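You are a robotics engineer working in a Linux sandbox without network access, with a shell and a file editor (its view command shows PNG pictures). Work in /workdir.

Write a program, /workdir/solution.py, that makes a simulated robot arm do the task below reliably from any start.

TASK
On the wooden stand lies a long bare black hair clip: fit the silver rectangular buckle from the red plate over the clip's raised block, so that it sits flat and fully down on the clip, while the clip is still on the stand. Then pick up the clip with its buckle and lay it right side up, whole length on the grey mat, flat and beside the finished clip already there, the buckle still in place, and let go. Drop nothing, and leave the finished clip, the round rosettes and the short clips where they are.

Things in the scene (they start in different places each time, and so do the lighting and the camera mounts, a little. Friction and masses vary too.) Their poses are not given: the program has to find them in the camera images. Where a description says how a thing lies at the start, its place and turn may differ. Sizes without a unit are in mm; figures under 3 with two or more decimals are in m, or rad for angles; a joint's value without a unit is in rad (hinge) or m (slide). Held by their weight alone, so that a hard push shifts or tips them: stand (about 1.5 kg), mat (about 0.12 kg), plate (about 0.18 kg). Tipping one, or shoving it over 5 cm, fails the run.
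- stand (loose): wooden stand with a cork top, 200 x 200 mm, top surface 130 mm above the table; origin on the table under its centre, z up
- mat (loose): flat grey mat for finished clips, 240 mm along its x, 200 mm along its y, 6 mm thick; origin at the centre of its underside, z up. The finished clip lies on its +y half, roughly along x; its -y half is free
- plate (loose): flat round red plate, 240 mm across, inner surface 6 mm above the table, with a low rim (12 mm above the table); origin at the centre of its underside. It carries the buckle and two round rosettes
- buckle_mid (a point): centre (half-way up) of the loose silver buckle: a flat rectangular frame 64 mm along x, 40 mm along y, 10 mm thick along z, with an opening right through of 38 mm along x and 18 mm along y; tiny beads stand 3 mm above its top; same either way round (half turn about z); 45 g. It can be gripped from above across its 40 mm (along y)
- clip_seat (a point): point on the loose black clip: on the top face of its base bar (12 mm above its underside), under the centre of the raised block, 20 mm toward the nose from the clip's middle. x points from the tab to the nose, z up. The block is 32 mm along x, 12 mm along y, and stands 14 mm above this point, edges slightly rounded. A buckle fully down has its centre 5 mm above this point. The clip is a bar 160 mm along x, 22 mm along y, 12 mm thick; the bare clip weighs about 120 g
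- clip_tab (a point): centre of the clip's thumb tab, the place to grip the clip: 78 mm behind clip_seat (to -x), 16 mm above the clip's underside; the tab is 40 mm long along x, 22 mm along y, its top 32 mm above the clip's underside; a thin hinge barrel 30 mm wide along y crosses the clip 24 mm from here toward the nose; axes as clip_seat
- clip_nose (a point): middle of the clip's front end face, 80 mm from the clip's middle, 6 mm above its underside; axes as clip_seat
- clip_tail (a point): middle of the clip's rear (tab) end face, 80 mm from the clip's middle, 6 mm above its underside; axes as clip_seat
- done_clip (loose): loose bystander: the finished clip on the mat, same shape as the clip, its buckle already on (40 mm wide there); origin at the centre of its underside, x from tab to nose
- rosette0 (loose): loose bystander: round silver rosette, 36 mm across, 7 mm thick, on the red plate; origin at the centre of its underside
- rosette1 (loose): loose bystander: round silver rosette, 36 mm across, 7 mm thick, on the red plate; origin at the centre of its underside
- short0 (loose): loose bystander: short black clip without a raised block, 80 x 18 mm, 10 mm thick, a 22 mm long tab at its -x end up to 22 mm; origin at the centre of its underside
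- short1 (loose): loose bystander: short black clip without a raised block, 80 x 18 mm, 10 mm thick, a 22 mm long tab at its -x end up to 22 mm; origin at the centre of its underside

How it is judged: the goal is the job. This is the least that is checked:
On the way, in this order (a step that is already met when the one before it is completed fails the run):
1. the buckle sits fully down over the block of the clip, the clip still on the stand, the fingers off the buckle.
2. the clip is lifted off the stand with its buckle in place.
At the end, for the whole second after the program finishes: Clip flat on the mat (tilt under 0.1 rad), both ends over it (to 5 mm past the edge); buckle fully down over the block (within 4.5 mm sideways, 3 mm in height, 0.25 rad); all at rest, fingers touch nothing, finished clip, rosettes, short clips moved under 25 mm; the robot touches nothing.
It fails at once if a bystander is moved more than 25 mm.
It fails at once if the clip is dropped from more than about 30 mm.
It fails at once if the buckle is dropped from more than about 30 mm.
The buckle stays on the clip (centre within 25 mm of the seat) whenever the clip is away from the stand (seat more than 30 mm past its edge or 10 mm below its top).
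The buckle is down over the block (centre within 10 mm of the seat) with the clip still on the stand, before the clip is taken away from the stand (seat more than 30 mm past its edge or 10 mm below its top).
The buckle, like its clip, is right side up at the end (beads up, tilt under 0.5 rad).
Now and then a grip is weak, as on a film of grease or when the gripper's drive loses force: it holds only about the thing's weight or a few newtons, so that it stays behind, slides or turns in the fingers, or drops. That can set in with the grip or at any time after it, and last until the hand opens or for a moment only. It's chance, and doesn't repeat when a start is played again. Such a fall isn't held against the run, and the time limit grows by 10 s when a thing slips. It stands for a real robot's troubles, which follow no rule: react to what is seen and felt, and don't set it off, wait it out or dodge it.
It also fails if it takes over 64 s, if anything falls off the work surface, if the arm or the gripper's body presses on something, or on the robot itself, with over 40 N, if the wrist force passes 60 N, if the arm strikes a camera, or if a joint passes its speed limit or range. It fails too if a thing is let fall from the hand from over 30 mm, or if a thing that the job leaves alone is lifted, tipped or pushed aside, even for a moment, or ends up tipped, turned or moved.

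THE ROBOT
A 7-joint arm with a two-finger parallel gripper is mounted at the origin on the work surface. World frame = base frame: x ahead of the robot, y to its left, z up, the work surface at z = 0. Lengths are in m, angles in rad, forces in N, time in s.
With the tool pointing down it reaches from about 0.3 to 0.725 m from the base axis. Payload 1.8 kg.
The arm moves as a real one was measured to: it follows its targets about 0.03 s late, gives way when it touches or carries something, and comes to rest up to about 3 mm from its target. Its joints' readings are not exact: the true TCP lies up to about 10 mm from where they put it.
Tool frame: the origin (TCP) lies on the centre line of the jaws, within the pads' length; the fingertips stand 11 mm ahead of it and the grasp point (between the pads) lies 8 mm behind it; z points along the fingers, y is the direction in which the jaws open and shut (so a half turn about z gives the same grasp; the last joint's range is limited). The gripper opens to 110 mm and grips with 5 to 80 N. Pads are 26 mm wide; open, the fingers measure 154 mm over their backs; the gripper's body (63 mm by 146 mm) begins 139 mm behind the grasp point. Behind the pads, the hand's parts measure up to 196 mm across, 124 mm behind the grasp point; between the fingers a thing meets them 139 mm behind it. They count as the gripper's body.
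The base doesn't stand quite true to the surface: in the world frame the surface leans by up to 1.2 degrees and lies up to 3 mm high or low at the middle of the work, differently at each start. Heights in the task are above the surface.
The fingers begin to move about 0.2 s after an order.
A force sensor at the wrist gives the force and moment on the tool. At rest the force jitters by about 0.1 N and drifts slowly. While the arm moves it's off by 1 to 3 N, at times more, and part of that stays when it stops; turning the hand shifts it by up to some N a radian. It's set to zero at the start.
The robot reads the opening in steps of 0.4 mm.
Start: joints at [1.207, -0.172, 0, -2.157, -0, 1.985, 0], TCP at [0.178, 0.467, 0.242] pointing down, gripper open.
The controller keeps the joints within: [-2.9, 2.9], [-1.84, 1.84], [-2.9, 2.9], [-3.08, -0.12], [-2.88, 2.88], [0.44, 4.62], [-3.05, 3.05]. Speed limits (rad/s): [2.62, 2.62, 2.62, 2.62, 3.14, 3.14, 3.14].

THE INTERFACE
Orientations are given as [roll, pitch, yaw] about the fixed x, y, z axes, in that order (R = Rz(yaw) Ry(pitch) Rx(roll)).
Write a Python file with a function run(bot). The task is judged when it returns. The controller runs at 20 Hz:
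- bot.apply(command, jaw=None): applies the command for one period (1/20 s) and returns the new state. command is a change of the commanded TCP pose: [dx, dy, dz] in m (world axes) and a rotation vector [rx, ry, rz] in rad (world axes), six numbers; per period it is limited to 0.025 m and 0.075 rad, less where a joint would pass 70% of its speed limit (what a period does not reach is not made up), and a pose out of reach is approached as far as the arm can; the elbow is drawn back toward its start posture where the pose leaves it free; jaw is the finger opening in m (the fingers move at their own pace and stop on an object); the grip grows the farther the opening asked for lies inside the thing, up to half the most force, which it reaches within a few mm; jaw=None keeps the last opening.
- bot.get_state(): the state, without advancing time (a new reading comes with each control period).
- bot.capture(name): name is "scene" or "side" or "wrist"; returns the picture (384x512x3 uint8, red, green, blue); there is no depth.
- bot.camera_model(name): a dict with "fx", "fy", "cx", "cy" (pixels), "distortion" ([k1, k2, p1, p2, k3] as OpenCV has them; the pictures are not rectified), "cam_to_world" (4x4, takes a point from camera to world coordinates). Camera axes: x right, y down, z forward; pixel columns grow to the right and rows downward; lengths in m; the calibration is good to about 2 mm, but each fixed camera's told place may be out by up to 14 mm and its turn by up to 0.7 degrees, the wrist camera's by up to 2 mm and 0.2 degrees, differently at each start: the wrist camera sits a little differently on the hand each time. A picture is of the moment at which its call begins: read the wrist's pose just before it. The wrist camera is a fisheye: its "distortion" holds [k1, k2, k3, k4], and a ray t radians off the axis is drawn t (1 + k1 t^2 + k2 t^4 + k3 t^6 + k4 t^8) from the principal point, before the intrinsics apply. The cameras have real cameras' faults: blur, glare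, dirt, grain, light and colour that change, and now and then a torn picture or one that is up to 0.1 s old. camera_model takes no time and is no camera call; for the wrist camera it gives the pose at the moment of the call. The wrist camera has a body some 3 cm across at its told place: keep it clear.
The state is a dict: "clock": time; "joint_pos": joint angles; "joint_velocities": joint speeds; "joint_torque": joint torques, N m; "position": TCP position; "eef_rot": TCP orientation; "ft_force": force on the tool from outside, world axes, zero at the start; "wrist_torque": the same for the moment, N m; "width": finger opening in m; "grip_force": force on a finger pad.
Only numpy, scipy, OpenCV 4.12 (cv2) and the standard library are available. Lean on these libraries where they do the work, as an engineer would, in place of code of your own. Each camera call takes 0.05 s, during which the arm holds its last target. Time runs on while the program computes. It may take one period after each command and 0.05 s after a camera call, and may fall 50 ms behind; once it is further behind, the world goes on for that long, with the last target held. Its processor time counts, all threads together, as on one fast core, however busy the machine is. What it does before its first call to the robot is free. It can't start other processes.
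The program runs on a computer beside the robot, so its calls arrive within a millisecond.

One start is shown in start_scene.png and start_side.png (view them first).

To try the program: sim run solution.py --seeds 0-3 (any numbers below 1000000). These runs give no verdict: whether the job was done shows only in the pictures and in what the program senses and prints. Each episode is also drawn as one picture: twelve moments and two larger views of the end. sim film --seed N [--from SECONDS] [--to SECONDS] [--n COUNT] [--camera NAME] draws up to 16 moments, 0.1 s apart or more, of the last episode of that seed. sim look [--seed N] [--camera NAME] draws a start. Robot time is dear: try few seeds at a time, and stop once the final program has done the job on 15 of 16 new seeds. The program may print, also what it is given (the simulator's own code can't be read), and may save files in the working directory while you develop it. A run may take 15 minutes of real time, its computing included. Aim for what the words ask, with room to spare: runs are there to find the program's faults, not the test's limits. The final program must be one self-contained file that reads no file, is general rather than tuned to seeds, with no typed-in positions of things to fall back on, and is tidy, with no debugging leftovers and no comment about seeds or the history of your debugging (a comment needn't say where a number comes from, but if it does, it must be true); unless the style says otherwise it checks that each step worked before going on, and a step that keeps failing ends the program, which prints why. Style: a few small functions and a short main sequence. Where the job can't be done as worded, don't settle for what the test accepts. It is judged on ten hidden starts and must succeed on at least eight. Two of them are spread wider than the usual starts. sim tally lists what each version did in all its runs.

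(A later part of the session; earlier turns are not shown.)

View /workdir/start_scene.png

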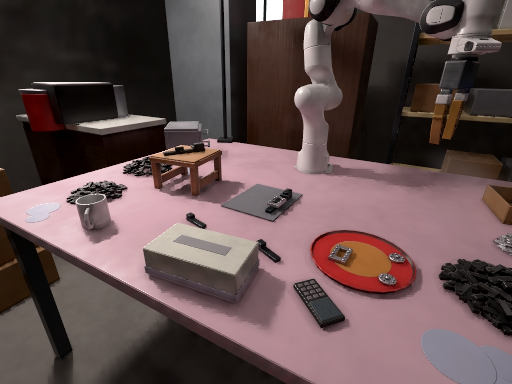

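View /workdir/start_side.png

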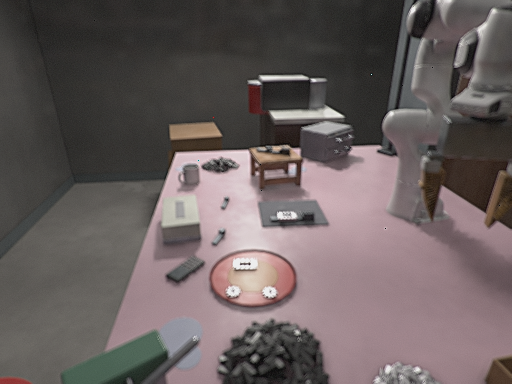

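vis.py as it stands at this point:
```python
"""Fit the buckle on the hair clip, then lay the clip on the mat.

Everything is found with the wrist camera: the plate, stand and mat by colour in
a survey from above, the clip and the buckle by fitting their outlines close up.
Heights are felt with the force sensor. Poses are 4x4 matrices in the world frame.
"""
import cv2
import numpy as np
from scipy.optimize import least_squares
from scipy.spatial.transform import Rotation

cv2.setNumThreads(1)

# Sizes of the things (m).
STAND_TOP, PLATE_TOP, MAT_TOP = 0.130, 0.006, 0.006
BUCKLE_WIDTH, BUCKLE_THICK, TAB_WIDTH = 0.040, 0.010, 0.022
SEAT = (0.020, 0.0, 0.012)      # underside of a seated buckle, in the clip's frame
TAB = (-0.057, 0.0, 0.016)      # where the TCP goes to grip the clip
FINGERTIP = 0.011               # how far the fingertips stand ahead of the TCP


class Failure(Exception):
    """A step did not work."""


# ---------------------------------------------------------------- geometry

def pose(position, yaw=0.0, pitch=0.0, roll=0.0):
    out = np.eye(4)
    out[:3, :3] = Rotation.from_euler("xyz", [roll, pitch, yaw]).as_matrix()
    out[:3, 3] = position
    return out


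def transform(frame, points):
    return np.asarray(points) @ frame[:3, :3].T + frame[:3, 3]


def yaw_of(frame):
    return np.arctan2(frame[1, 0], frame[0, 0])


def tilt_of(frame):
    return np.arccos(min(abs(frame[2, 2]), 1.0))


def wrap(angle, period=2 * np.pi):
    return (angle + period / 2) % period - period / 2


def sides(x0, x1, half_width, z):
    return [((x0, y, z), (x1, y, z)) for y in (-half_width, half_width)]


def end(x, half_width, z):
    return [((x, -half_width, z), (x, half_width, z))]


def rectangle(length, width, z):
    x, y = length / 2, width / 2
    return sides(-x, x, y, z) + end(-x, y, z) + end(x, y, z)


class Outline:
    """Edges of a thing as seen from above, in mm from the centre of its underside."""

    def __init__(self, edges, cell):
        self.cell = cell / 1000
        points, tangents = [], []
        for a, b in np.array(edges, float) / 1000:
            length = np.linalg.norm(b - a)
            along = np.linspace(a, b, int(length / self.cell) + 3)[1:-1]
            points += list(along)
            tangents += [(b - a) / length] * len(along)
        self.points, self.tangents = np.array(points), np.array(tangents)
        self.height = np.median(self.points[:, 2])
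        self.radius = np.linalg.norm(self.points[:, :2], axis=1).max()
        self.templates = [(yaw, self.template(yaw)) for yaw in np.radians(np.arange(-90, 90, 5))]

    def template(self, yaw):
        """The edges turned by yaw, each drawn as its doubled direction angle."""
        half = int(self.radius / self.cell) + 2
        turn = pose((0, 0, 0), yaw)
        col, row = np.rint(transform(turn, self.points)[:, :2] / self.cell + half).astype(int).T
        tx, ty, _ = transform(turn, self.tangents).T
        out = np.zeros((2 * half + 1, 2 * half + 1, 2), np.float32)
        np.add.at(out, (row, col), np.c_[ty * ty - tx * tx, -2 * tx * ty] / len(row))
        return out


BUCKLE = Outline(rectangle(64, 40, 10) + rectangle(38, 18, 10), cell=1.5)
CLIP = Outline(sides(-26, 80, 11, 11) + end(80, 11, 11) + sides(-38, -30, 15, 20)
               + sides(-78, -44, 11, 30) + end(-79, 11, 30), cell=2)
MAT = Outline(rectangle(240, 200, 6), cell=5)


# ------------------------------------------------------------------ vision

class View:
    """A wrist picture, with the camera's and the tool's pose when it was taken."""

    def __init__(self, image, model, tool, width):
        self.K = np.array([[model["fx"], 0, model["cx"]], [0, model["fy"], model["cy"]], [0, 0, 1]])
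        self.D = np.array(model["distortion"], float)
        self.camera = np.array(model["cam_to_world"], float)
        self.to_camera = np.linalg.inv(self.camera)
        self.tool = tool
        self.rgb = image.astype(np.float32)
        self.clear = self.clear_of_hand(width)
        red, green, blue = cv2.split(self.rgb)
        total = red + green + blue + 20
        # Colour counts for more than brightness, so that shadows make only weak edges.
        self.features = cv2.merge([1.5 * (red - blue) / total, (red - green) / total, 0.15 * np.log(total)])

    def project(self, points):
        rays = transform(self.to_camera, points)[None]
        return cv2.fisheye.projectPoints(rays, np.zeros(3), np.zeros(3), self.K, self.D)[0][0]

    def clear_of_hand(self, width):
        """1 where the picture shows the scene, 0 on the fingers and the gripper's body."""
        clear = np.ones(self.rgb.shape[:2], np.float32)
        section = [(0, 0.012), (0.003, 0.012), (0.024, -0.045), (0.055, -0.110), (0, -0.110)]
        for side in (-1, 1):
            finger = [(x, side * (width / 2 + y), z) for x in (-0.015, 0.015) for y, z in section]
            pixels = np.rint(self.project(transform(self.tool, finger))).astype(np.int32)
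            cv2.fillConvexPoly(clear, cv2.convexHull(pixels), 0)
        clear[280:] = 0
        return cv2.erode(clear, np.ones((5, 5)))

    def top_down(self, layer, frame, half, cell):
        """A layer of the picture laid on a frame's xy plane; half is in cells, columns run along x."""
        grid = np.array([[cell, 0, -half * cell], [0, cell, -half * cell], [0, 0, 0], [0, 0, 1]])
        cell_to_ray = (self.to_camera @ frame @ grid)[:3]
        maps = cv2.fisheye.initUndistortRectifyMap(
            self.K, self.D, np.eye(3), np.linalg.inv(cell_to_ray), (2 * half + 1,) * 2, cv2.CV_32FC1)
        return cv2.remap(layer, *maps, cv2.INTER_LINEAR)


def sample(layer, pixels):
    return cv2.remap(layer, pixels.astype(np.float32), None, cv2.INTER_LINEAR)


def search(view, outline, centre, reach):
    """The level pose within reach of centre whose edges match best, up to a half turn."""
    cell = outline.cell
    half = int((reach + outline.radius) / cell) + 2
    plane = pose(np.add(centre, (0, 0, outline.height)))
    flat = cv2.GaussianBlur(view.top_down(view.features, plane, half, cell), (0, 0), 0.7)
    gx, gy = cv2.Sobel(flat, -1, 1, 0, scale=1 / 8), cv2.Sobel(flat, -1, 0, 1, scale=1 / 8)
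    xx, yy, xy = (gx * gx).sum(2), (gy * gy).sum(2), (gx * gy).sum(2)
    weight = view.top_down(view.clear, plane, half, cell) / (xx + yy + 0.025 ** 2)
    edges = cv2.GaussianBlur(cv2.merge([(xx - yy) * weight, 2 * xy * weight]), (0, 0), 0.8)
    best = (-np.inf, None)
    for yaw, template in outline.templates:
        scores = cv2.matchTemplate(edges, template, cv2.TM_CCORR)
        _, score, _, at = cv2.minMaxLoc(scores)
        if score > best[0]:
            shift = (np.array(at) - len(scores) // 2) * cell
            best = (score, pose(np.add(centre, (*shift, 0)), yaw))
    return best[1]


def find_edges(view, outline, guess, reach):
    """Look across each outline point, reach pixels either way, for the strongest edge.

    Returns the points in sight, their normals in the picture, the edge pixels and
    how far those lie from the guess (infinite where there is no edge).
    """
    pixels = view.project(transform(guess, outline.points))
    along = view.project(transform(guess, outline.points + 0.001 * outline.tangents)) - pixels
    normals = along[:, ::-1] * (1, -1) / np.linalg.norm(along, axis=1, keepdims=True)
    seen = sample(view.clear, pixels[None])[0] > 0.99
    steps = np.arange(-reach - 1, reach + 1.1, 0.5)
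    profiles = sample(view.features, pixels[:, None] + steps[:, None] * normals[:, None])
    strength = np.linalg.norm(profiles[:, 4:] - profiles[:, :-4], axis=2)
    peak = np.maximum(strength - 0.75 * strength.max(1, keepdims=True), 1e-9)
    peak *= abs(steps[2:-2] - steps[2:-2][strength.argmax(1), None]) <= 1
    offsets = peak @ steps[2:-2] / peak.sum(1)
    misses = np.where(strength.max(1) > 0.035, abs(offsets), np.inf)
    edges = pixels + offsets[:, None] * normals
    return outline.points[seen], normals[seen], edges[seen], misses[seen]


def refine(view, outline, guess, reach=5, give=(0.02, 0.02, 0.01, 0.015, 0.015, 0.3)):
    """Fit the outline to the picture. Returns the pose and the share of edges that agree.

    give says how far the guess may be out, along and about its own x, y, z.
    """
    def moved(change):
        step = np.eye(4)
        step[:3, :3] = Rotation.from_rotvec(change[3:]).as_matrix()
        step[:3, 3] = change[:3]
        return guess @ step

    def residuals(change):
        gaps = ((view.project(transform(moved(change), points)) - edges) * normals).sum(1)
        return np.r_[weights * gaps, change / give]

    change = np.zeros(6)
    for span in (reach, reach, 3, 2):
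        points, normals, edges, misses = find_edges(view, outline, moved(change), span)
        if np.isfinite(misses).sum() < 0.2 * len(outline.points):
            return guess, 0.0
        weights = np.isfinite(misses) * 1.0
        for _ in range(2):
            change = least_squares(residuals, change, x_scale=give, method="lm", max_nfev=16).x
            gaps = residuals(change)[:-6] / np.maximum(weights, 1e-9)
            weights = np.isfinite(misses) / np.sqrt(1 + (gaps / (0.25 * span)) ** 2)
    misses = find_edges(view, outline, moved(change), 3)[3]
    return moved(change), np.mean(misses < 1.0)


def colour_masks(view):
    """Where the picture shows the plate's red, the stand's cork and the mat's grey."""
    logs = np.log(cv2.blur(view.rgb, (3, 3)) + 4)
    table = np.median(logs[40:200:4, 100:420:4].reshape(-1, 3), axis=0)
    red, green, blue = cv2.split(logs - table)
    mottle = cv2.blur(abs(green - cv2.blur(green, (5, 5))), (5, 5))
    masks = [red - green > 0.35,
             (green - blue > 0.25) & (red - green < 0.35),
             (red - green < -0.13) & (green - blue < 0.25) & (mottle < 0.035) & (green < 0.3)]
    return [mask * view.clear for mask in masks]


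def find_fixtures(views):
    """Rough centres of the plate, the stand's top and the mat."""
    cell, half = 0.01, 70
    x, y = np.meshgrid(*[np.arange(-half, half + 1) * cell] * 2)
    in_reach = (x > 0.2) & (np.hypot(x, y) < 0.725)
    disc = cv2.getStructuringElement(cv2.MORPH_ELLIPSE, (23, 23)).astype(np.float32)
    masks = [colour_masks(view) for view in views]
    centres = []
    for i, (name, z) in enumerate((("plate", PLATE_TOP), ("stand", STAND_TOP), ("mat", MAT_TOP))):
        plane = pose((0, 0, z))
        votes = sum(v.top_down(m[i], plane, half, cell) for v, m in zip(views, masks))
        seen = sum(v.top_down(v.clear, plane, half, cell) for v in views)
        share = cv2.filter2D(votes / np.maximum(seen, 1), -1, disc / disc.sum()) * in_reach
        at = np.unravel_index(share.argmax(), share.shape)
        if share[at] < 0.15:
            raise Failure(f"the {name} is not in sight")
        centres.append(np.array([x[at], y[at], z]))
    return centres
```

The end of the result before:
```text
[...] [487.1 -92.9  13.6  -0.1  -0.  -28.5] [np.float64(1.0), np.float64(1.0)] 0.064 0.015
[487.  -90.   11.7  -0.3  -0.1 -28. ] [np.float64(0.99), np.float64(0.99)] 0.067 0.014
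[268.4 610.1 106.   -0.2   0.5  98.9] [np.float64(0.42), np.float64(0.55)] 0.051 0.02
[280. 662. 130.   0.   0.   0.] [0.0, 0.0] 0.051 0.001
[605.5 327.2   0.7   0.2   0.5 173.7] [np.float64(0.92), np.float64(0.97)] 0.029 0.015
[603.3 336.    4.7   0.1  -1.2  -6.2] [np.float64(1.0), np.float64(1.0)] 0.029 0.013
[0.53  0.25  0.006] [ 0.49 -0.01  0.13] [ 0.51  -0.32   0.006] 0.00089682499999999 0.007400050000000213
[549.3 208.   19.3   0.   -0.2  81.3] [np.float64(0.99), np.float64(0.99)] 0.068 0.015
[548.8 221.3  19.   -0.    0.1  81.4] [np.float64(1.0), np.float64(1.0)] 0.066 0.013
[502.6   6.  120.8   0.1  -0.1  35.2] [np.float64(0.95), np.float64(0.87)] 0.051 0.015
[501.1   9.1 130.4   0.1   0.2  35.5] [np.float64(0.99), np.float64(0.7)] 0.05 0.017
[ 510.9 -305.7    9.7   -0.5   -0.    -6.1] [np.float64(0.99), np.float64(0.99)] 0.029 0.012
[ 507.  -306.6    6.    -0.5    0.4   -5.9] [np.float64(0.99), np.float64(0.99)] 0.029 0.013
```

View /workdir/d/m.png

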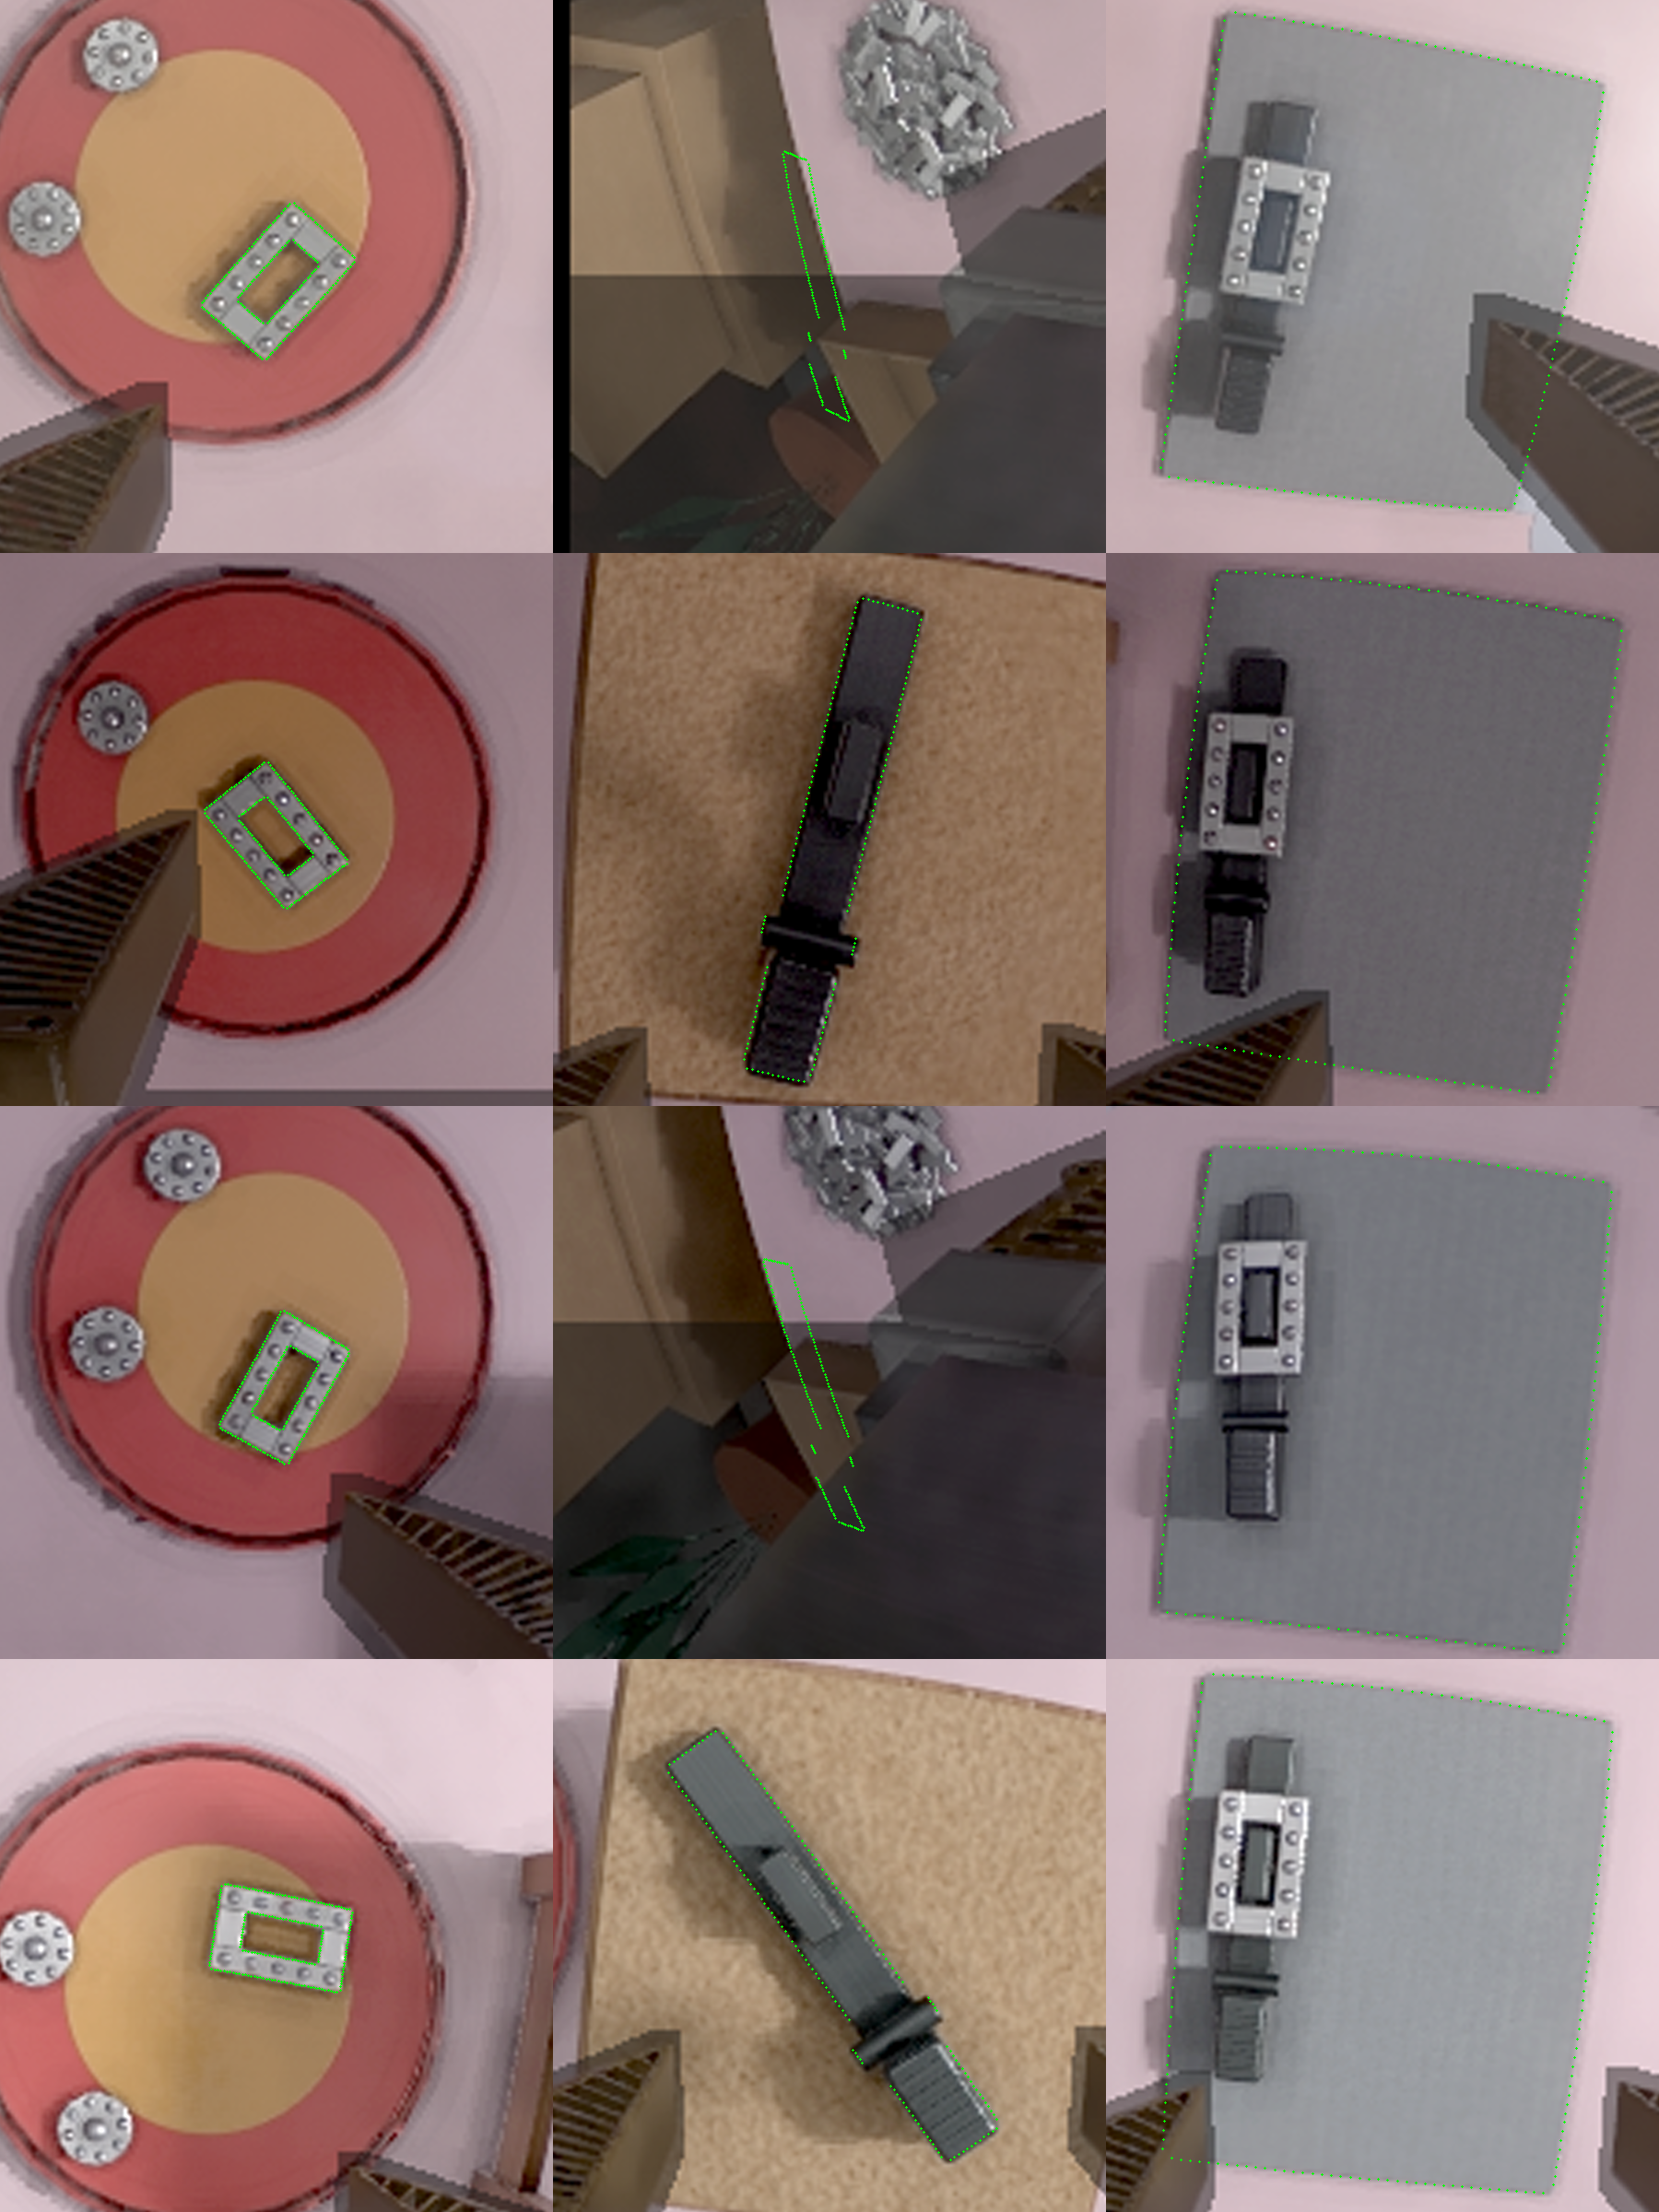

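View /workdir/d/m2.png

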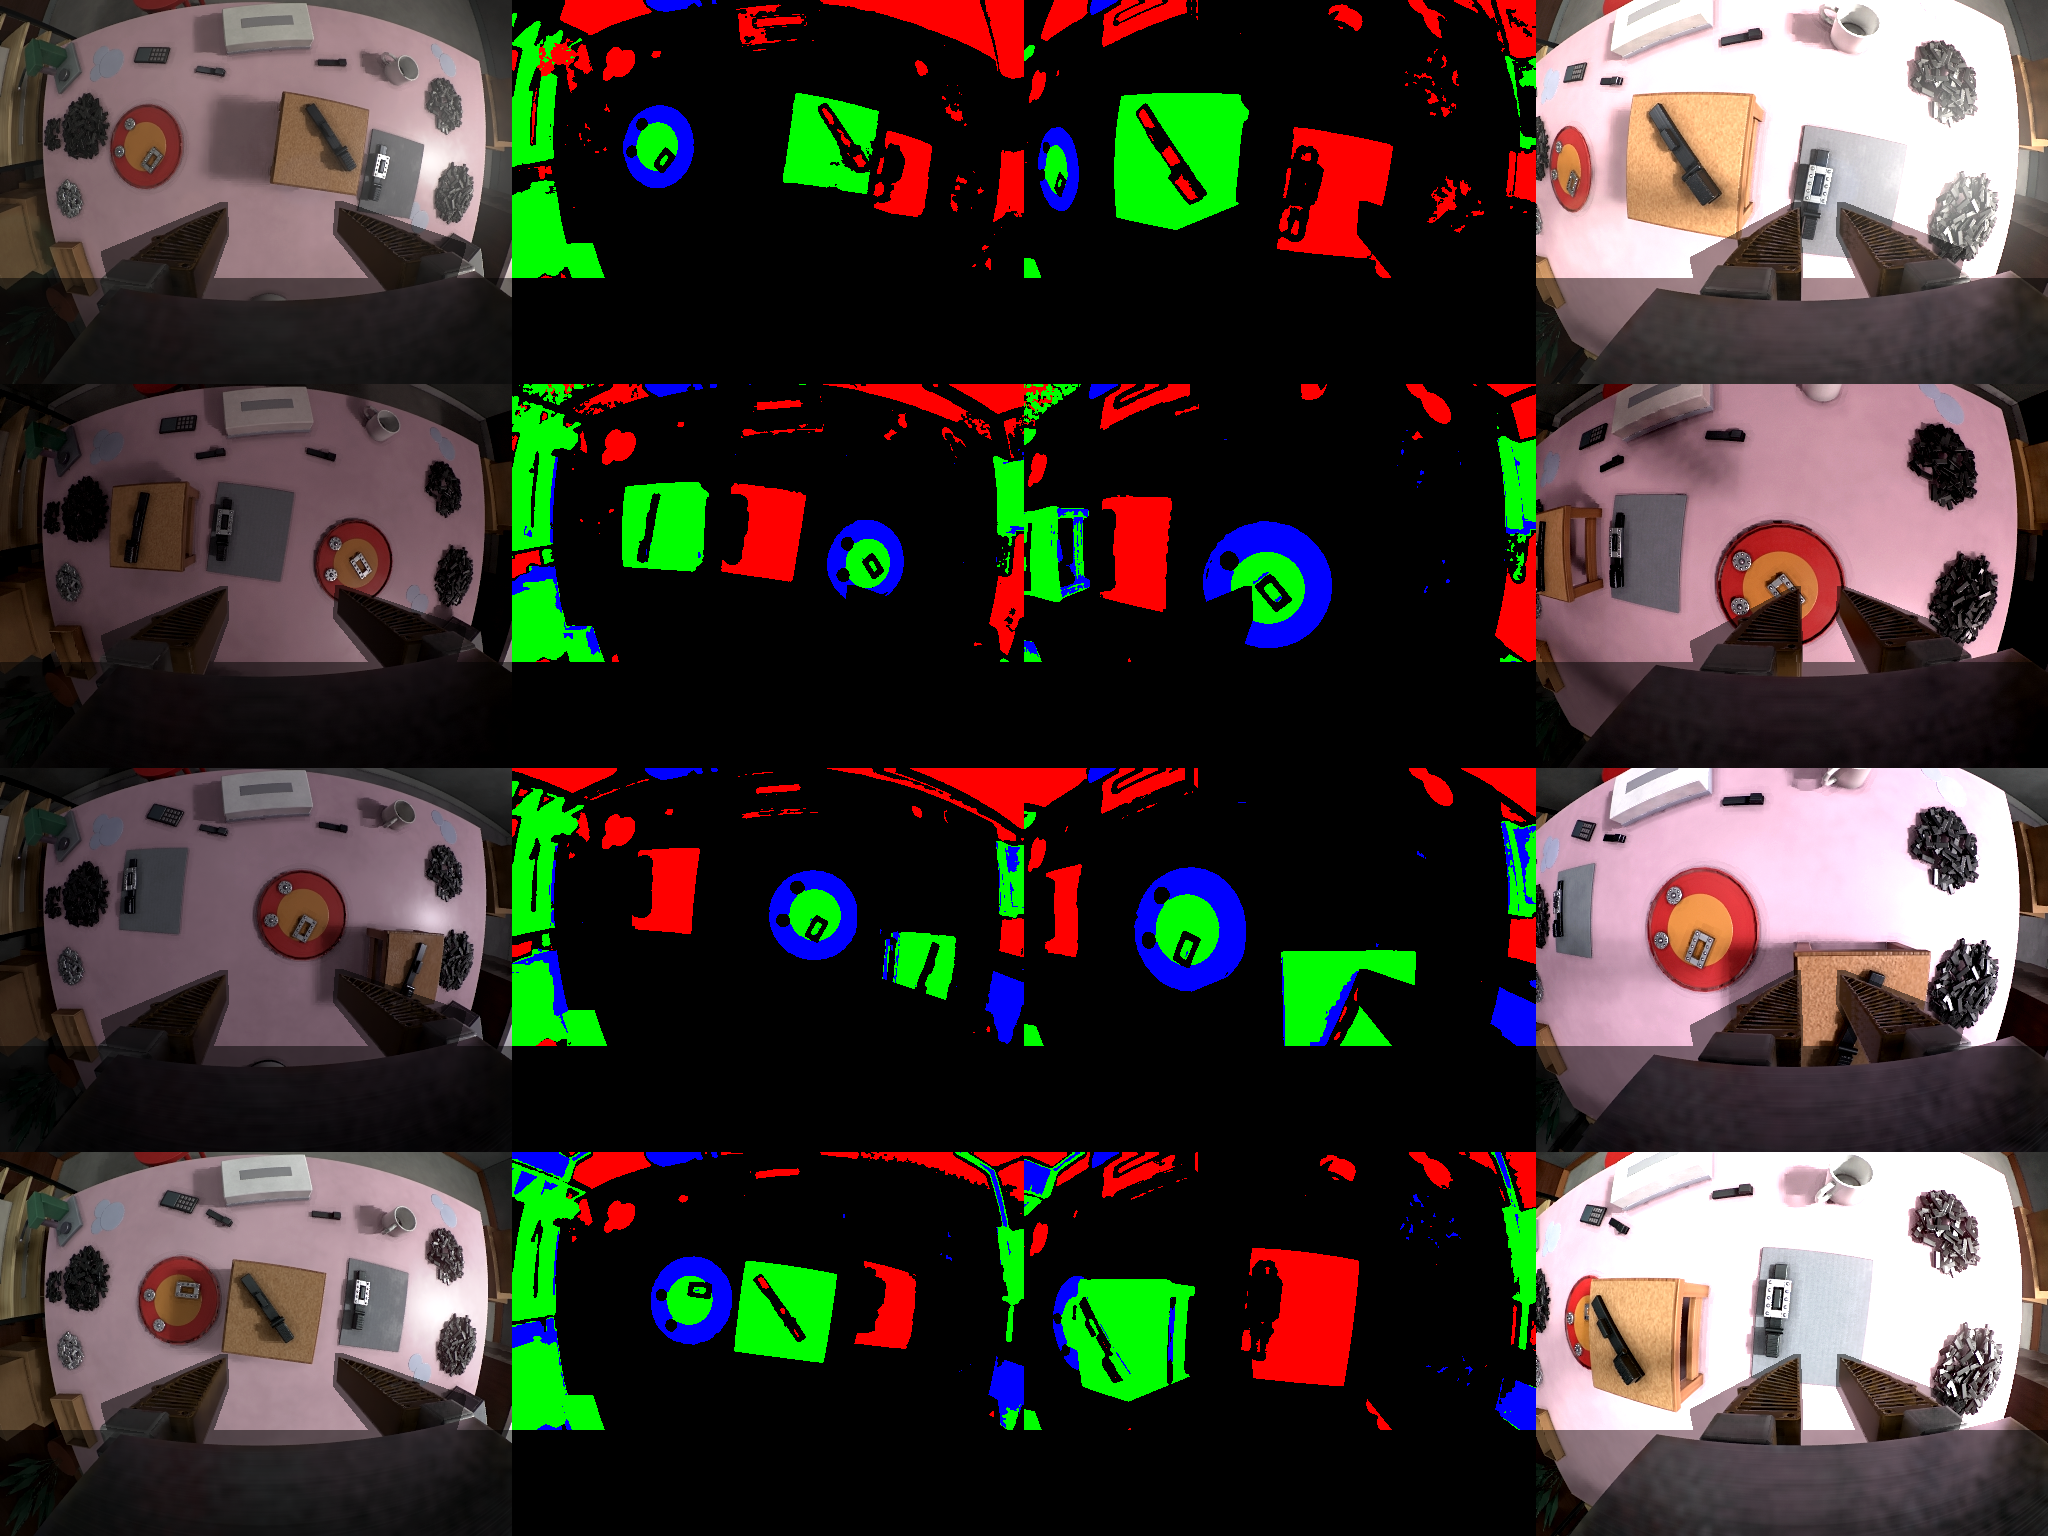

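```bash
cd /workdir; python3 - <<'E'
s=open('vis.py').read()
s=s.replace("in_reach = (x > 0.2) & (np.hypot(x, y) < 0.725)","in_reach = (abs(y) < 1.5 * x) & (abs(y) < 0.52) & (np.hypot(x, y) < 0.78)")
s=s.replace("""CLIP = Outline(sides(-26, 80, 11, 11) + end(80, 11, 11) + sides(-38, -30, 15, 20)
               + sides(-78, -44, 11, 30) + end(-79, 11, 30), cell=2)""","""# The clip's outline leaves out the stretch that the buckle covers.
CLIP = Outline(end(80, 11, 11) + sides(54, 80, 11, 11) + sides(-26, -16, 11, 11)
               + sides(-38, -30, 15, 20) + sides(-78, -44, 11, 30) + end(-79, 11, 30), cell=1.5)""")
open('vis.py','w').write(s)
E
cat > act.py <<'E'


# ------------------------------------------------------------------ motion

class Arm:
    """Moves the tool, always pointing down, and watches what it holds."""

    def __init__(self, bot):
        self.bot = bot
        self.state = bot.get_state()
        self.goal = np.r_[self.state["position"], self.state["eef_rot"][2]]   # x, y, z, yaw
        self.jaw = OPEN
        self.held_width = None

    @property
    def tool(self):
        return pose(self.state["position"], *self.state["eef_rot"][::-1])

    def step(self, change=(0, 0, 0, 0)):
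        self.state = self.bot.apply([*change[:3], 0, 0, change[3]], self.jaw)
        if self.held_width and self.state["width"] < self.held_width - 0.005:
            self.held_width = None
            raise Failure("the thing slipped out of the fingers")

    def wait(self, periods):
        for _ in range(periods):
            self.step()

    def move(self, x=None, y=None, z=None, yaw=None, speed=0.42):
        """A smooth straight move; what is not given stays."""
        way = np.array([0 if to is None else to - at for to, at in zip((x, y, z, yaw), self.goal)])
        length = np.linalg.norm(way[:3])
        seconds = max(1.57 * length / speed, 1.57 * abs(way[3]) / 1.3, 1.7 * np.sqrt(length))
        shares = np.diff(1 - np.cos(np.linspace(0, np.pi, int(seconds / PERIOD) + 2))) / 2
        for share in shares:
            self.goal = self.goal + share * way
            self.step(share * way)

    def travel(self, position, yaw):
        """Go to a pose, rising above the stand and its clip to get there."""
        if np.linalg.norm(position[:2] - self.goal[:2]) > 0.01 or abs(yaw - self.goal[3]) > 0.1:
            if self.goal[2] < SAFE_HEIGHT:
                self.move(z=SAFE_HEIGHT)
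            self.move(*position[:2], max(position[2], SAFE_HEIGHT), yaw)
        self.move(*position, yaw)

    def error(self):
        now = np.r_[self.state["position"], self.state["eef_rot"][2]]
        return np.r_[(self.goal - now)[:3], wrap(self.goal[3] - now[3])]

    def settle(self):
        """Let the swaying die down and trim away the arm's resting error."""
        self.wait(3)
        for _ in range(5):
            self.step(0.25 * self.error())

    def feel_down(self, lowest, force=4.0, speed=0.025):
        """Lower until something pushes back. Returns whether it did before z = lowest."""
        rest = []
        for _ in range(3):
            self.step()
            rest.append(self.state["ft_force"][2])
        while self.goal[2] > lowest:
            push = self.state["ft_force"][2] - np.mean(rest)
            if push > force:
                return True
            down = speed * PERIOD * (0.4 if push > 1.5 else 1)
            self.goal[2] -= down
            self.step((*(0.15 * self.error()[:2]), -down, 0))
        return False

    def set_jaw(self, opening):
        self.held_width, self.jaw = None, opening
        self.wait(7)
        for _ in range(15):
            before = self.state["width"]
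            self.step()
            if abs(self.state["width"] - before) < 0.0005:
                break

    def grip(self, width):
        self.set_jaw(width - 0.012)
        self.wait(2)
        print("grip", self.state["width"], self.state["grip_force"])  #DBG
        if abs(self.state["width"] - width) > 0.004:
            raise Failure(f"the fingers closed to {1000 * self.state['width']:.0f} mm, not on the thing")
        self.held_width = self.state["width"]

    def look(self):
        self.state = self.bot.get_state()
        model = self.bot.camera_model("wrist")
        return View(self.bot.capture("wrist"), model, self.tool, self.state["width"])

    def look_from_above(self, point, yaw, height):
        """Put the camera straight over a point, with the TCP this far above it, and look."""
        camera = np.array(self.bot.camera_model("wrist")["cam_to_world"])[:3, 3]
        offset = transform(pose((0, 0, 0), yaw - self.goal[3]), camera - self.state["position"])
        self.travel(np.add(point, (-offset[0], -offset[1], height)), yaw)
        self.wait(5)
        return self.look()


# -------------------------------------------------------------------- task

def measure(arm, outline, guess, name, **options):
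    """Refine a pose in fresh pictures until two of them agree, as one may be torn or stale."""
    last = None
    for _ in range(5):
        found, quality = refine(arm.look(), outline, guess, **options)
        DBG(name, outline, found, quality)  #DBG
        if quality > GOOD_FIT:
            if last is not None and np.linalg.norm((found - last)[:3, 3] * (1, 1, 0.3)) < 0.001:
                found[:3, 3] = (found[:3, 3] + last[:3, 3]) / 2
                return found
            last = found
    raise Failure(f"the {name} is not where it should be")


def either_way(view, outline, guess):
    """The better fit of the guess and of its half turn."""
    fits = [refine(view, outline, guess @ pose((0, 0, 0), turn)) for turn in (0, np.pi)]
    print("either", [round(float(f[1]), 2) for f in fits])  #DBG
    return max(fits, key=lambda fit: fit[1])


def level(frame):
    return pose(frame[:3, 3], yaw_of(frame))


def hand_yaw(thing):
    """The yaw for a thing that is the same either way round."""
    return wrap(yaw_of(thing), np.pi)


def survey(arm):
    """Sweep the camera over the table: the plate's and the stand's centres, and the mat's pose."""
    views = []
    for y in (0.25, 0.0, -0.25):
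        arm.move(0.36, y, 0.38, 0.0)
        arm.wait(2)
        views += [arm.look(), arm.look()]
    plate, stand, mat = find_fixtures(views)
    print(plate, stand, mat)  #DBG
    views.sort(key=lambda view: np.linalg.norm(view.camera[:3, 3] - mat))
    for view in views:
        found, quality = refine(view, MAT, search(view, MAT, mat - (0, 0, MAT_TOP), 0.08))
        DBG("mat", MAT, found, quality)  #DBG
        if quality > GOOD_FIT:
            return plate, stand, with_finished_clip_on_left(view, level(found))
    raise Failure("the mat's edges could not be made out")


def with_finished_clip_on_left(view, mat):
    """Turn the mat's pose so that the half with more detail in it is +y."""
    flat = view.top_down(view.features[..., 2], mat @ pose((0, 0, 0.015)), 42, 0.002)
    detail = abs(cv2.Laplacian(flat, -1, ksize=3))
    print("detail", detail[43:].sum(), detail[:42].sum())  #DBG
    return mat if detail[43:].sum() > detail[:42].sum() else mat @ pose((0, 0, 0), np.pi)


def locate(arm, outline, near, reach, name):
    """Find a thing lying near a point, then measure it from straight above."""
    arm.look_from_above(near - (0.02, 0, 0), 0.0, max(0.11, SAFE_HEIGHT - near[2]))
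    for _ in range(3):
        view = arm.look()
        found, quality = either_way(view, outline, search(view, outline, near, reach))
        DBG(name + " rough", outline, found, quality)  #DBG
        if quality > GOOD_FIT:
            break
    else:
        raise Failure(f"the {name} could not be found")
    yaw = yaw_of(found) if outline is CLIP else hand_yaw(found)
    view = arm.look_from_above(found[:3, 3], yaw, 0.075)
    found = either_way(view, outline, level(found))[0]
    return measure(arm, outline, level(found), name)


def pick_buckle(arm, buckle):
    """Grip the buckle with the fingertips just clear of what it lies on, and lift it."""
    arm.jaw = BUCKLE_WIDTH + 0.020
    floor = buckle[2, 3] + FINGERTIP
    arm.move(*buckle[:2, 3], floor + 0.030, hand_yaw(buckle))
    arm.move(z=floor + 0.010)
    arm.settle()
    if not arm.feel_down(floor - 0.012):
        raise Failure("felt nothing under the buckle")
    print("plate touch", arm.state["position"][2] - floor, arm.goal[2] - floor)  #DBG
    arm.move(z=arm.state["position"][2] + 0.0015)
    arm.grip(BUCKLE_WIDTH)
    arm.move(z=arm.goal[2] + 0.025)
    return held_buckle(arm)


def held_buckle(arm):
    """The pose of the buckle in the fingers, in the tool's frame."""
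    arm.wait(2)
    guess = arm.tool @ pose((0, 0, FINGERTIP + 0.001), roll=np.pi)
    found = measure(arm, BUCKLE, guess, "held buckle", give=(0.01, 0.005, 0.002, 0.01, 0.05, 0.02))
    print("in hand", DESC(np.linalg.inv(arm.tool) @ found))  #DBG
    return np.linalg.inv(arm.tool) @ found


def seat_buckle(arm, clip):
    """Lower the held buckle over the clip's block and let go."""
    seat = transform(clip, SEAT)
    arm.travel(seat + (0, 0, FINGERTIP + 0.030), yaw_of(clip))
    arm.settle()
    in_hand = held_buckle(arm)
    clip = measure(arm, CLIP, clip, "clip", give=(0.01, 0.01, 0.0003, 0.002, 0.002, 0.05))
    target = level(clip @ pose(SEAT)) @ np.linalg.inv(pose(in_hand[:3, 3], yaw_of(in_hand), roll=np.pi))
    arm.move(*target[:2, 3], target[2, 3] + 0.020, yaw_of(target))
    arm.settle()
    print("err", arm.error())  #DBG
    touched = arm.feel_down(target[2, 3] - 0.008)
    print("seat touch", touched, arm.state["position"][2] - target[2, 3], arm.error())  #DBG
    arm.move(z=arm.state["position"][2])
    arm.set_jaw(BUCKLE_WIDTH + 0.020)
    arm.move(z=arm.goal[2] + 0.04)
    arm.jaw = OPEN
    return clip


def check(arm, clip):
    arm.look_from_above(clip[:3, 3], yaw_of(clip), 0.075)
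    clip = measure(arm, CLIP, level(clip), "clip")
    buckle = measure(arm, BUCKLE, clip @ pose(SEAT), "buckle")
    print("on clip", DESC(np.linalg.inv(clip @ pose(SEAT)) @ buckle))  #DBG
    return clip


def carry_clip(arm, clip, spot):
    arm.jaw = TAB_WIDTH + 0.024
    tab = transform(clip, TAB)
    arm.move(*tab[:2], tab[2] + 0.04, yaw_of(clip))
    arm.move(z=tab[2])
    arm.settle()
    arm.grip(TAB_WIDTH)
    before = np.linalg.inv(arm.tool) @ measure(arm, BUCKLE, clip @ pose(SEAT), "buckle")
    arm.move(z=tab[2] + 0.02)
    arm.wait(2)
    after = np.linalg.inv(arm.tool) @ measure(arm, BUCKLE, arm.tool @ before, "buckle")
    print("lift", DESC(before), DESC(after))  #DBG
    tab = transform(spot, TAB)
    arm.travel(tab + (0, 0, 0.02), yaw_of(spot))
    arm.wait(3)
    after = np.linalg.inv(arm.tool) @ measure(arm, BUCKLE, arm.tool @ before, "buckle")
    print("arrive", DESC(after))  #DBG
    touched = arm.feel_down(tab[2] - 0.02, force=6)
    print("mat touch", touched, arm.state["position"][2] - tab[2], arm.error())  #DBG
    laid = pose(spot[:3, 3] + (0, 0, arm.state["position"][2] - tab[2]), yaw_of(spot))
    arm.move(z=arm.state["position"][2])
    arm.set_jaw(TAB_WIDTH + 0.024)
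    arm.move(z=arm.goal[2] + 0.06)
    return laid


def run(bot):
    arm = Arm(bot)
    try:
        plate, stand, mat = survey(arm)
        clip = locate(arm, CLIP, stand, 0.07, "clip")
        buckle = locate(arm, BUCKLE, plate, 0.10, "buckle")
        pick_buckle(arm, buckle)
        clip = check(arm, seat_buckle(arm, clip))
        laid = carry_clip(arm, clip, mat @ pose((0, -0.035, MAT_TOP)))
        check(arm, laid)
    except Failure as why:
        print("Stopped:", why)
E
python3 - <<'E'
s=open('/workdir/vis.py').read()
s=s.replace("""stand ahead of the TCP
""","""stand ahead of the TCP

PERIOD = 0.05
OPEN = 0.110
SAFE_HEIGHT = 0.215             # TCP height that clears the stand and the clip on it
GOOD_FIT = 0.7                  # share of an outline that must lie on edges
""")
open('/workdir/vis.py','w').write(s)
E
cat > rec.py <<'E'

import pickle, time, os
np.set_printoptions(precision=4,suppress=True,linewidth=150)
REC={'shots':[],'log':[],'fits':[]}
def DESC(p): return np.r_[p[:3,3]*1000,Rotation.from_matrix(p[:3,:3]).as_euler('xyz',True)].round(1).tolist()
def DBG(name,ol,p,q):
    REC['fits'].append((name,len(REC['shots'])-1,'B' if ol is BUCKLE else 'C' if ol is CLIP else 'M',p.copy(),q))
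    print(f"{REC['log'][-1]['clock']:.1f} #{len(REC['shots'])-1}",name,DESC(p),round(float(q),2))
class Rec:
    def __init__(s,b): s.b=b
    def get_state(s): return s.b.get_state()
    def camera_model(s,n): return s.b.camera_model(n)
    def apply(s,c,j=None):
        st=s.b.apply(c,j); REC['log'].append(dict(st,jaw=j,cmd=np.array(c))); return st
    def capture(s,n):
        st=s.b.get_state(); m=s.b.camera_model(n); im=s.b.capture(n); REC['shots'].append((n,m,im,st)); return im
_run=run
def run(bot):
    try: _run(Rec(bot))
    finally:
        f=f'r/{int(time.time()*1000)%10**8}.pkl'; print('saved',f); pickle.dump(REC,open(f,'wb'))
E
mkdir -p r; cat vis.py act.py rec.py > dev.py; sim run dev.py --seeds 2-3
```

```text
seed 2: ran (32.19 s, 0.24 s of it while the program computed)
  peaks (forces smoothed over 0.04 s; joint_speed as a share of its limit): {'wrist_N': 22.04, 'joint_speed': 0.63}
  printed:
    [0.54  0.35  0.006] [ 0.53 -0.11  0.13] [ 0.45  -0.38   0.006]
    3.9 #5 mat [448.1, -378.4, -1.3, -0.2, 0.0, -8.6] 0.98
    detail 214.30786 15.488413
    either [0.97, 0.83]
    5.2 #7 clip rough [543.3, -124.5, 126.2, 0.4, -0.5, 35.4] 0.97
    either [0.96, 0.72]
    6.6 #9 clip [543.1, -124.2, 125.6, -0.1, -0.4, 35.4] 0.97
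    6.6 #10 clip [542.8, -124.3, 125.1, 0.0, -0.5, 35.5] 0.96
    either [1.0, 1.0]
    9.2 #12 buckle rough [492.6, 328.3, 17.4, -0.1, -0.0, -41.5] 1.0
    either [1.0, 1.0]
    11.1 #14 buckle [490.2, 330.7, 15.7, 0.0, -0.0, -41.7] 1.0
    11.1 #15 buckle [490.2, 330.8, 15.0, 0.0, -0.0, -41.4] 1.0
    plate touch -0.0031778411130168396 -0.005000000000000011
    grip 0.037389 39.99894976615906
    14.1 #16 held buckle [490.2, 330.9, 43.8, 0.1, 0.3, -41.5] 1.0
    14.1 #17 held buckle [489.7, 330.2, 42.4, 0.2, -0.4, -41.4] 1.0
    14.1 #18 held buckle [489.6, 329.6, 40.4, 0.2, -1.1, -41.4] 1.0
    in hand [0.5, 0.4, 8.4, -179.5, 1.1, -0.1]
    17.5 #19 held buckle [558.4, -112.8, 165.5, 0.1, 1.7, 36.0] 0.82
    17.5 #20 held buckle [558.7, -112.5, 165.6, 0.1, 1.5, 36.0] 0.83
    in hand [-0.4, 0.7, 11.3, -179.9, -1.6, -0.6]
    17.5 #21 clip [543.2, -124.2, 125.3, 0.0, -0.4, 35.5] 0.73
    17.5 #22 clip [543.1, -124.1, 125.3, 0.0, -0.4, 35.4] 0.76
    err [ 0.      0.0001 -0.0008 -0.0002]
    seat touch True 0.00642438432549311 [-0.0005  0.0004 -0.0032 -0.0001]
    21.4 #24 clip [543.2, -123.8, 125.3, 0.1, -0.4, 35.6] 0.97
    21.4 #25 clip [543.2, -123.9, 125.1, 0.0, -0.4, 35.4] 0.95
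    21.4 #26 buckle [560.1, -113.9, 143.2, 0.0, -0.5, 35.0] 1.0
    21.4 #27 buckle [560.2, -113.9, 143.0, 0.0, -0.4, 34.9] 1.0
    on clip [-0.3, -1.8, 5.8, 0.0, -0.0, -0.5]
    grip 0.019965 40.23375534389061
    23.2 #28 buckle [561.0, -112.6, 143.5, 0.2, -0.5, 35.3] 0.98
    23.2 #29 buckle [561.0, -112.7, 143.5, 0.2, -0.5, 35.3] 0.98
    23.7 #30 buckle [561.9, -112.7, 167.1, 0.2, -0.6, 35.0] 0.99
    23.7 #31 buckle [560.9, -112.4, 165.8, 0.3, -0.7, 35.0] 0.99
    23.7 #32 buckle [559.8, -112.1, 162.9, 0.3, -0.7, 34.9] 0.99
    23.7 #33 buckle [559.7, -112.1, 160.5, 0.4, -0.6, 35.0] 0.99
    lift [78.3, 1.1, -2.5, -179.6, 0.6, 0.1] [76.9, -0.5, 3.0, -179.4, 0.6, 0.4]
    26.2 #34 buckle [464.4, -418.1, 40.3, -0.0, -0.8, -9.2] 0.94
    26.2 #35 buckle [464.7, -417.8, 41.9, -0.0, -0.7, -9.2] 0.92
    arrive [78.5, 1.4, -2.6, -179.8, 0.7, 0.5]
    mat touch True -0.008116608646012312 [-0.0003  0.0004 -0.0016 -0.0005]
    30.6 #37 clip [444.3, -414.7, -1.2, -0.3, 0.0, -7.9] 0.5
    30.6 #38 clip [444.3, -413.6, -0.3, 0.1, -0.2, -7.2] 0.56
    30.6 #39 clip [444.4, -414.7, -1.1, 0.1, -0.0, -7.6] 0.5
    30.6 #40 clip [444.4, -414.5, -0.6, 0.3, 0.0, -7.7] 0.55
    30.6 #41 clip [444.4, -414.3, -1.0, 0.1, -0.0, -7.7] 0.51
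    Stopped: the clip is not where it should be
    saved r/21625988.pkl
seed 3: ran (25.53 s, 0.23 s of it while the program computed)
  peaks (forces smoothed over 0.04 s; joint_speed as a share of its limit): {'wrist_N': 24.35, 'joint_speed': 0.77}
  printed:
    [ 0.52  -0.09   0.006] [ 0.4  -0.37  0.13] [0.69  0.29  0.006]
    3.9 #5 mat [605.1, 334.3, 6.6, -0.0, -1.0, -6.4] 1.0
    detail 352.0718 26.60485
    either [0.91, 0.88]
    5.2 #7 clip rough [390.8, -361.8, 117.1, -0.0, -0.4, -19.0] 0.91
    either [0.72, 0.84]
    6.4 #9 clip [387.0, -358.8, 119.6, -0.1, -0.6, 161.1] 0.87
    6.4 #10 clip [387.3, -359.0, 119.5, 0.0, -0.6, 161.0] 0.79
    either [1.0, 1.0]
    8.2 #12 buckle rough [485.0, -92.8, 8.7, -0.0, -0.0, -27.8] 1.0
    either [1.0, 1.0]
    9.8 #14 buckle [485.2, -90.0, 7.6, 0.0, -0.1, -27.4] 1.0
    9.8 #15 buckle [485.2, -90.0, 7.9, 0.0, -0.1, -27.6] 1.0
    plate touch -0.0046210225588604395 -0.0062500000000000125
    grip 0.037389 39.99956801533699
    12.9 #16 held buckle [485.2, -91.0, 35.1, -0.1, -0.3, -27.8] 1.0
    12.9 #17 held buckle [484.5, -90.7, 33.9, -0.1, -1.1, -27.7] 1.0
    in hand [-0.1, 0.4, 9.4, -179.9, 1.1, 0.1]
    18.6 #18 held buckle [367.7, -353.0, 157.9, -0.8, 1.7, 160.2] 0.72
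    18.6 #19 held buckle [367.8, -353.6, 158.5, -0.8, 2.2, 160.2] 0.82
    in hand [-0.7, 0.5, 11.7, 179.7, -1.4, -0.2]
    18.6 #20 clip [390.5, -363.9, 119.5, 0.1, -0.6, 157.6] 0.48
    18.6 #21 clip [391.0, -363.9, 119.5, 0.1, -0.6, 157.8] 0.82
    18.6 #22 clip [389.6, -362.9, 119.5, 0.0, -0.6, 158.5] 0.63
    18.6 #23 clip [389.6, -362.5, 119.5, 0.0, -0.6, 158.6] 0.59
    18.6 #24 clip [391.2, -363.5, 119.5, 0.0, -0.6, 158.0] 0.74
    err [-0.0016  0.0004 -0.0026  0.0058]
    seat touch True 0.022439378607854582 [-0.0014  0.0004 -0.0052  0.004 ]
    22.1 #26 clip [387.2, -359.7, 120.9, 0.2, -0.5, 160.5] 0.75
    22.1 #27 clip [387.3, -359.7, 120.5, 0.2, -0.5, 160.5] 0.71
    22.1 #28 buckle [374.5, -356.4, 158.0, 0.2, -0.7, 157.5] 0.98
    22.1 #29 buckle [374.5, -356.4, 157.6, 0.2, -0.8, 157.5] 0.98
    on clip [-6.5, 1.2, 25.0, -0.1, -0.2, -3.0]
    grip 0.019601999999999998 46.5779634975479
    24.0 #30 buckle [372.0, -356.6, 153.3, -0.1, -0.5, 156.8] 0.55
    24.0 #31 buckle [371.6, -356.4, 152.8, -0.2, -0.5, 156.8] 0.5
    24.0 #32 buckle [374.2, -357.4, 151.1, -0.2, -0.5, 156.6] 0.37
    24.0 #33 buckle [371.9, -356.5, 152.8, -0.1, -0.5, 157.0] 0.52
    24.0 #34 buckle [369.8, -355.8, 154.7, -0.1, -0.5, 157.0] 0.57
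    Stopped: the buckle is not where it should be
    saved r/21622654.pkl
seed 2 drawn, picture: /workdir/pics/film_7_2.png
seed 3 drawn, picture: /workdir/pics/film_7_3.png
2 run
```

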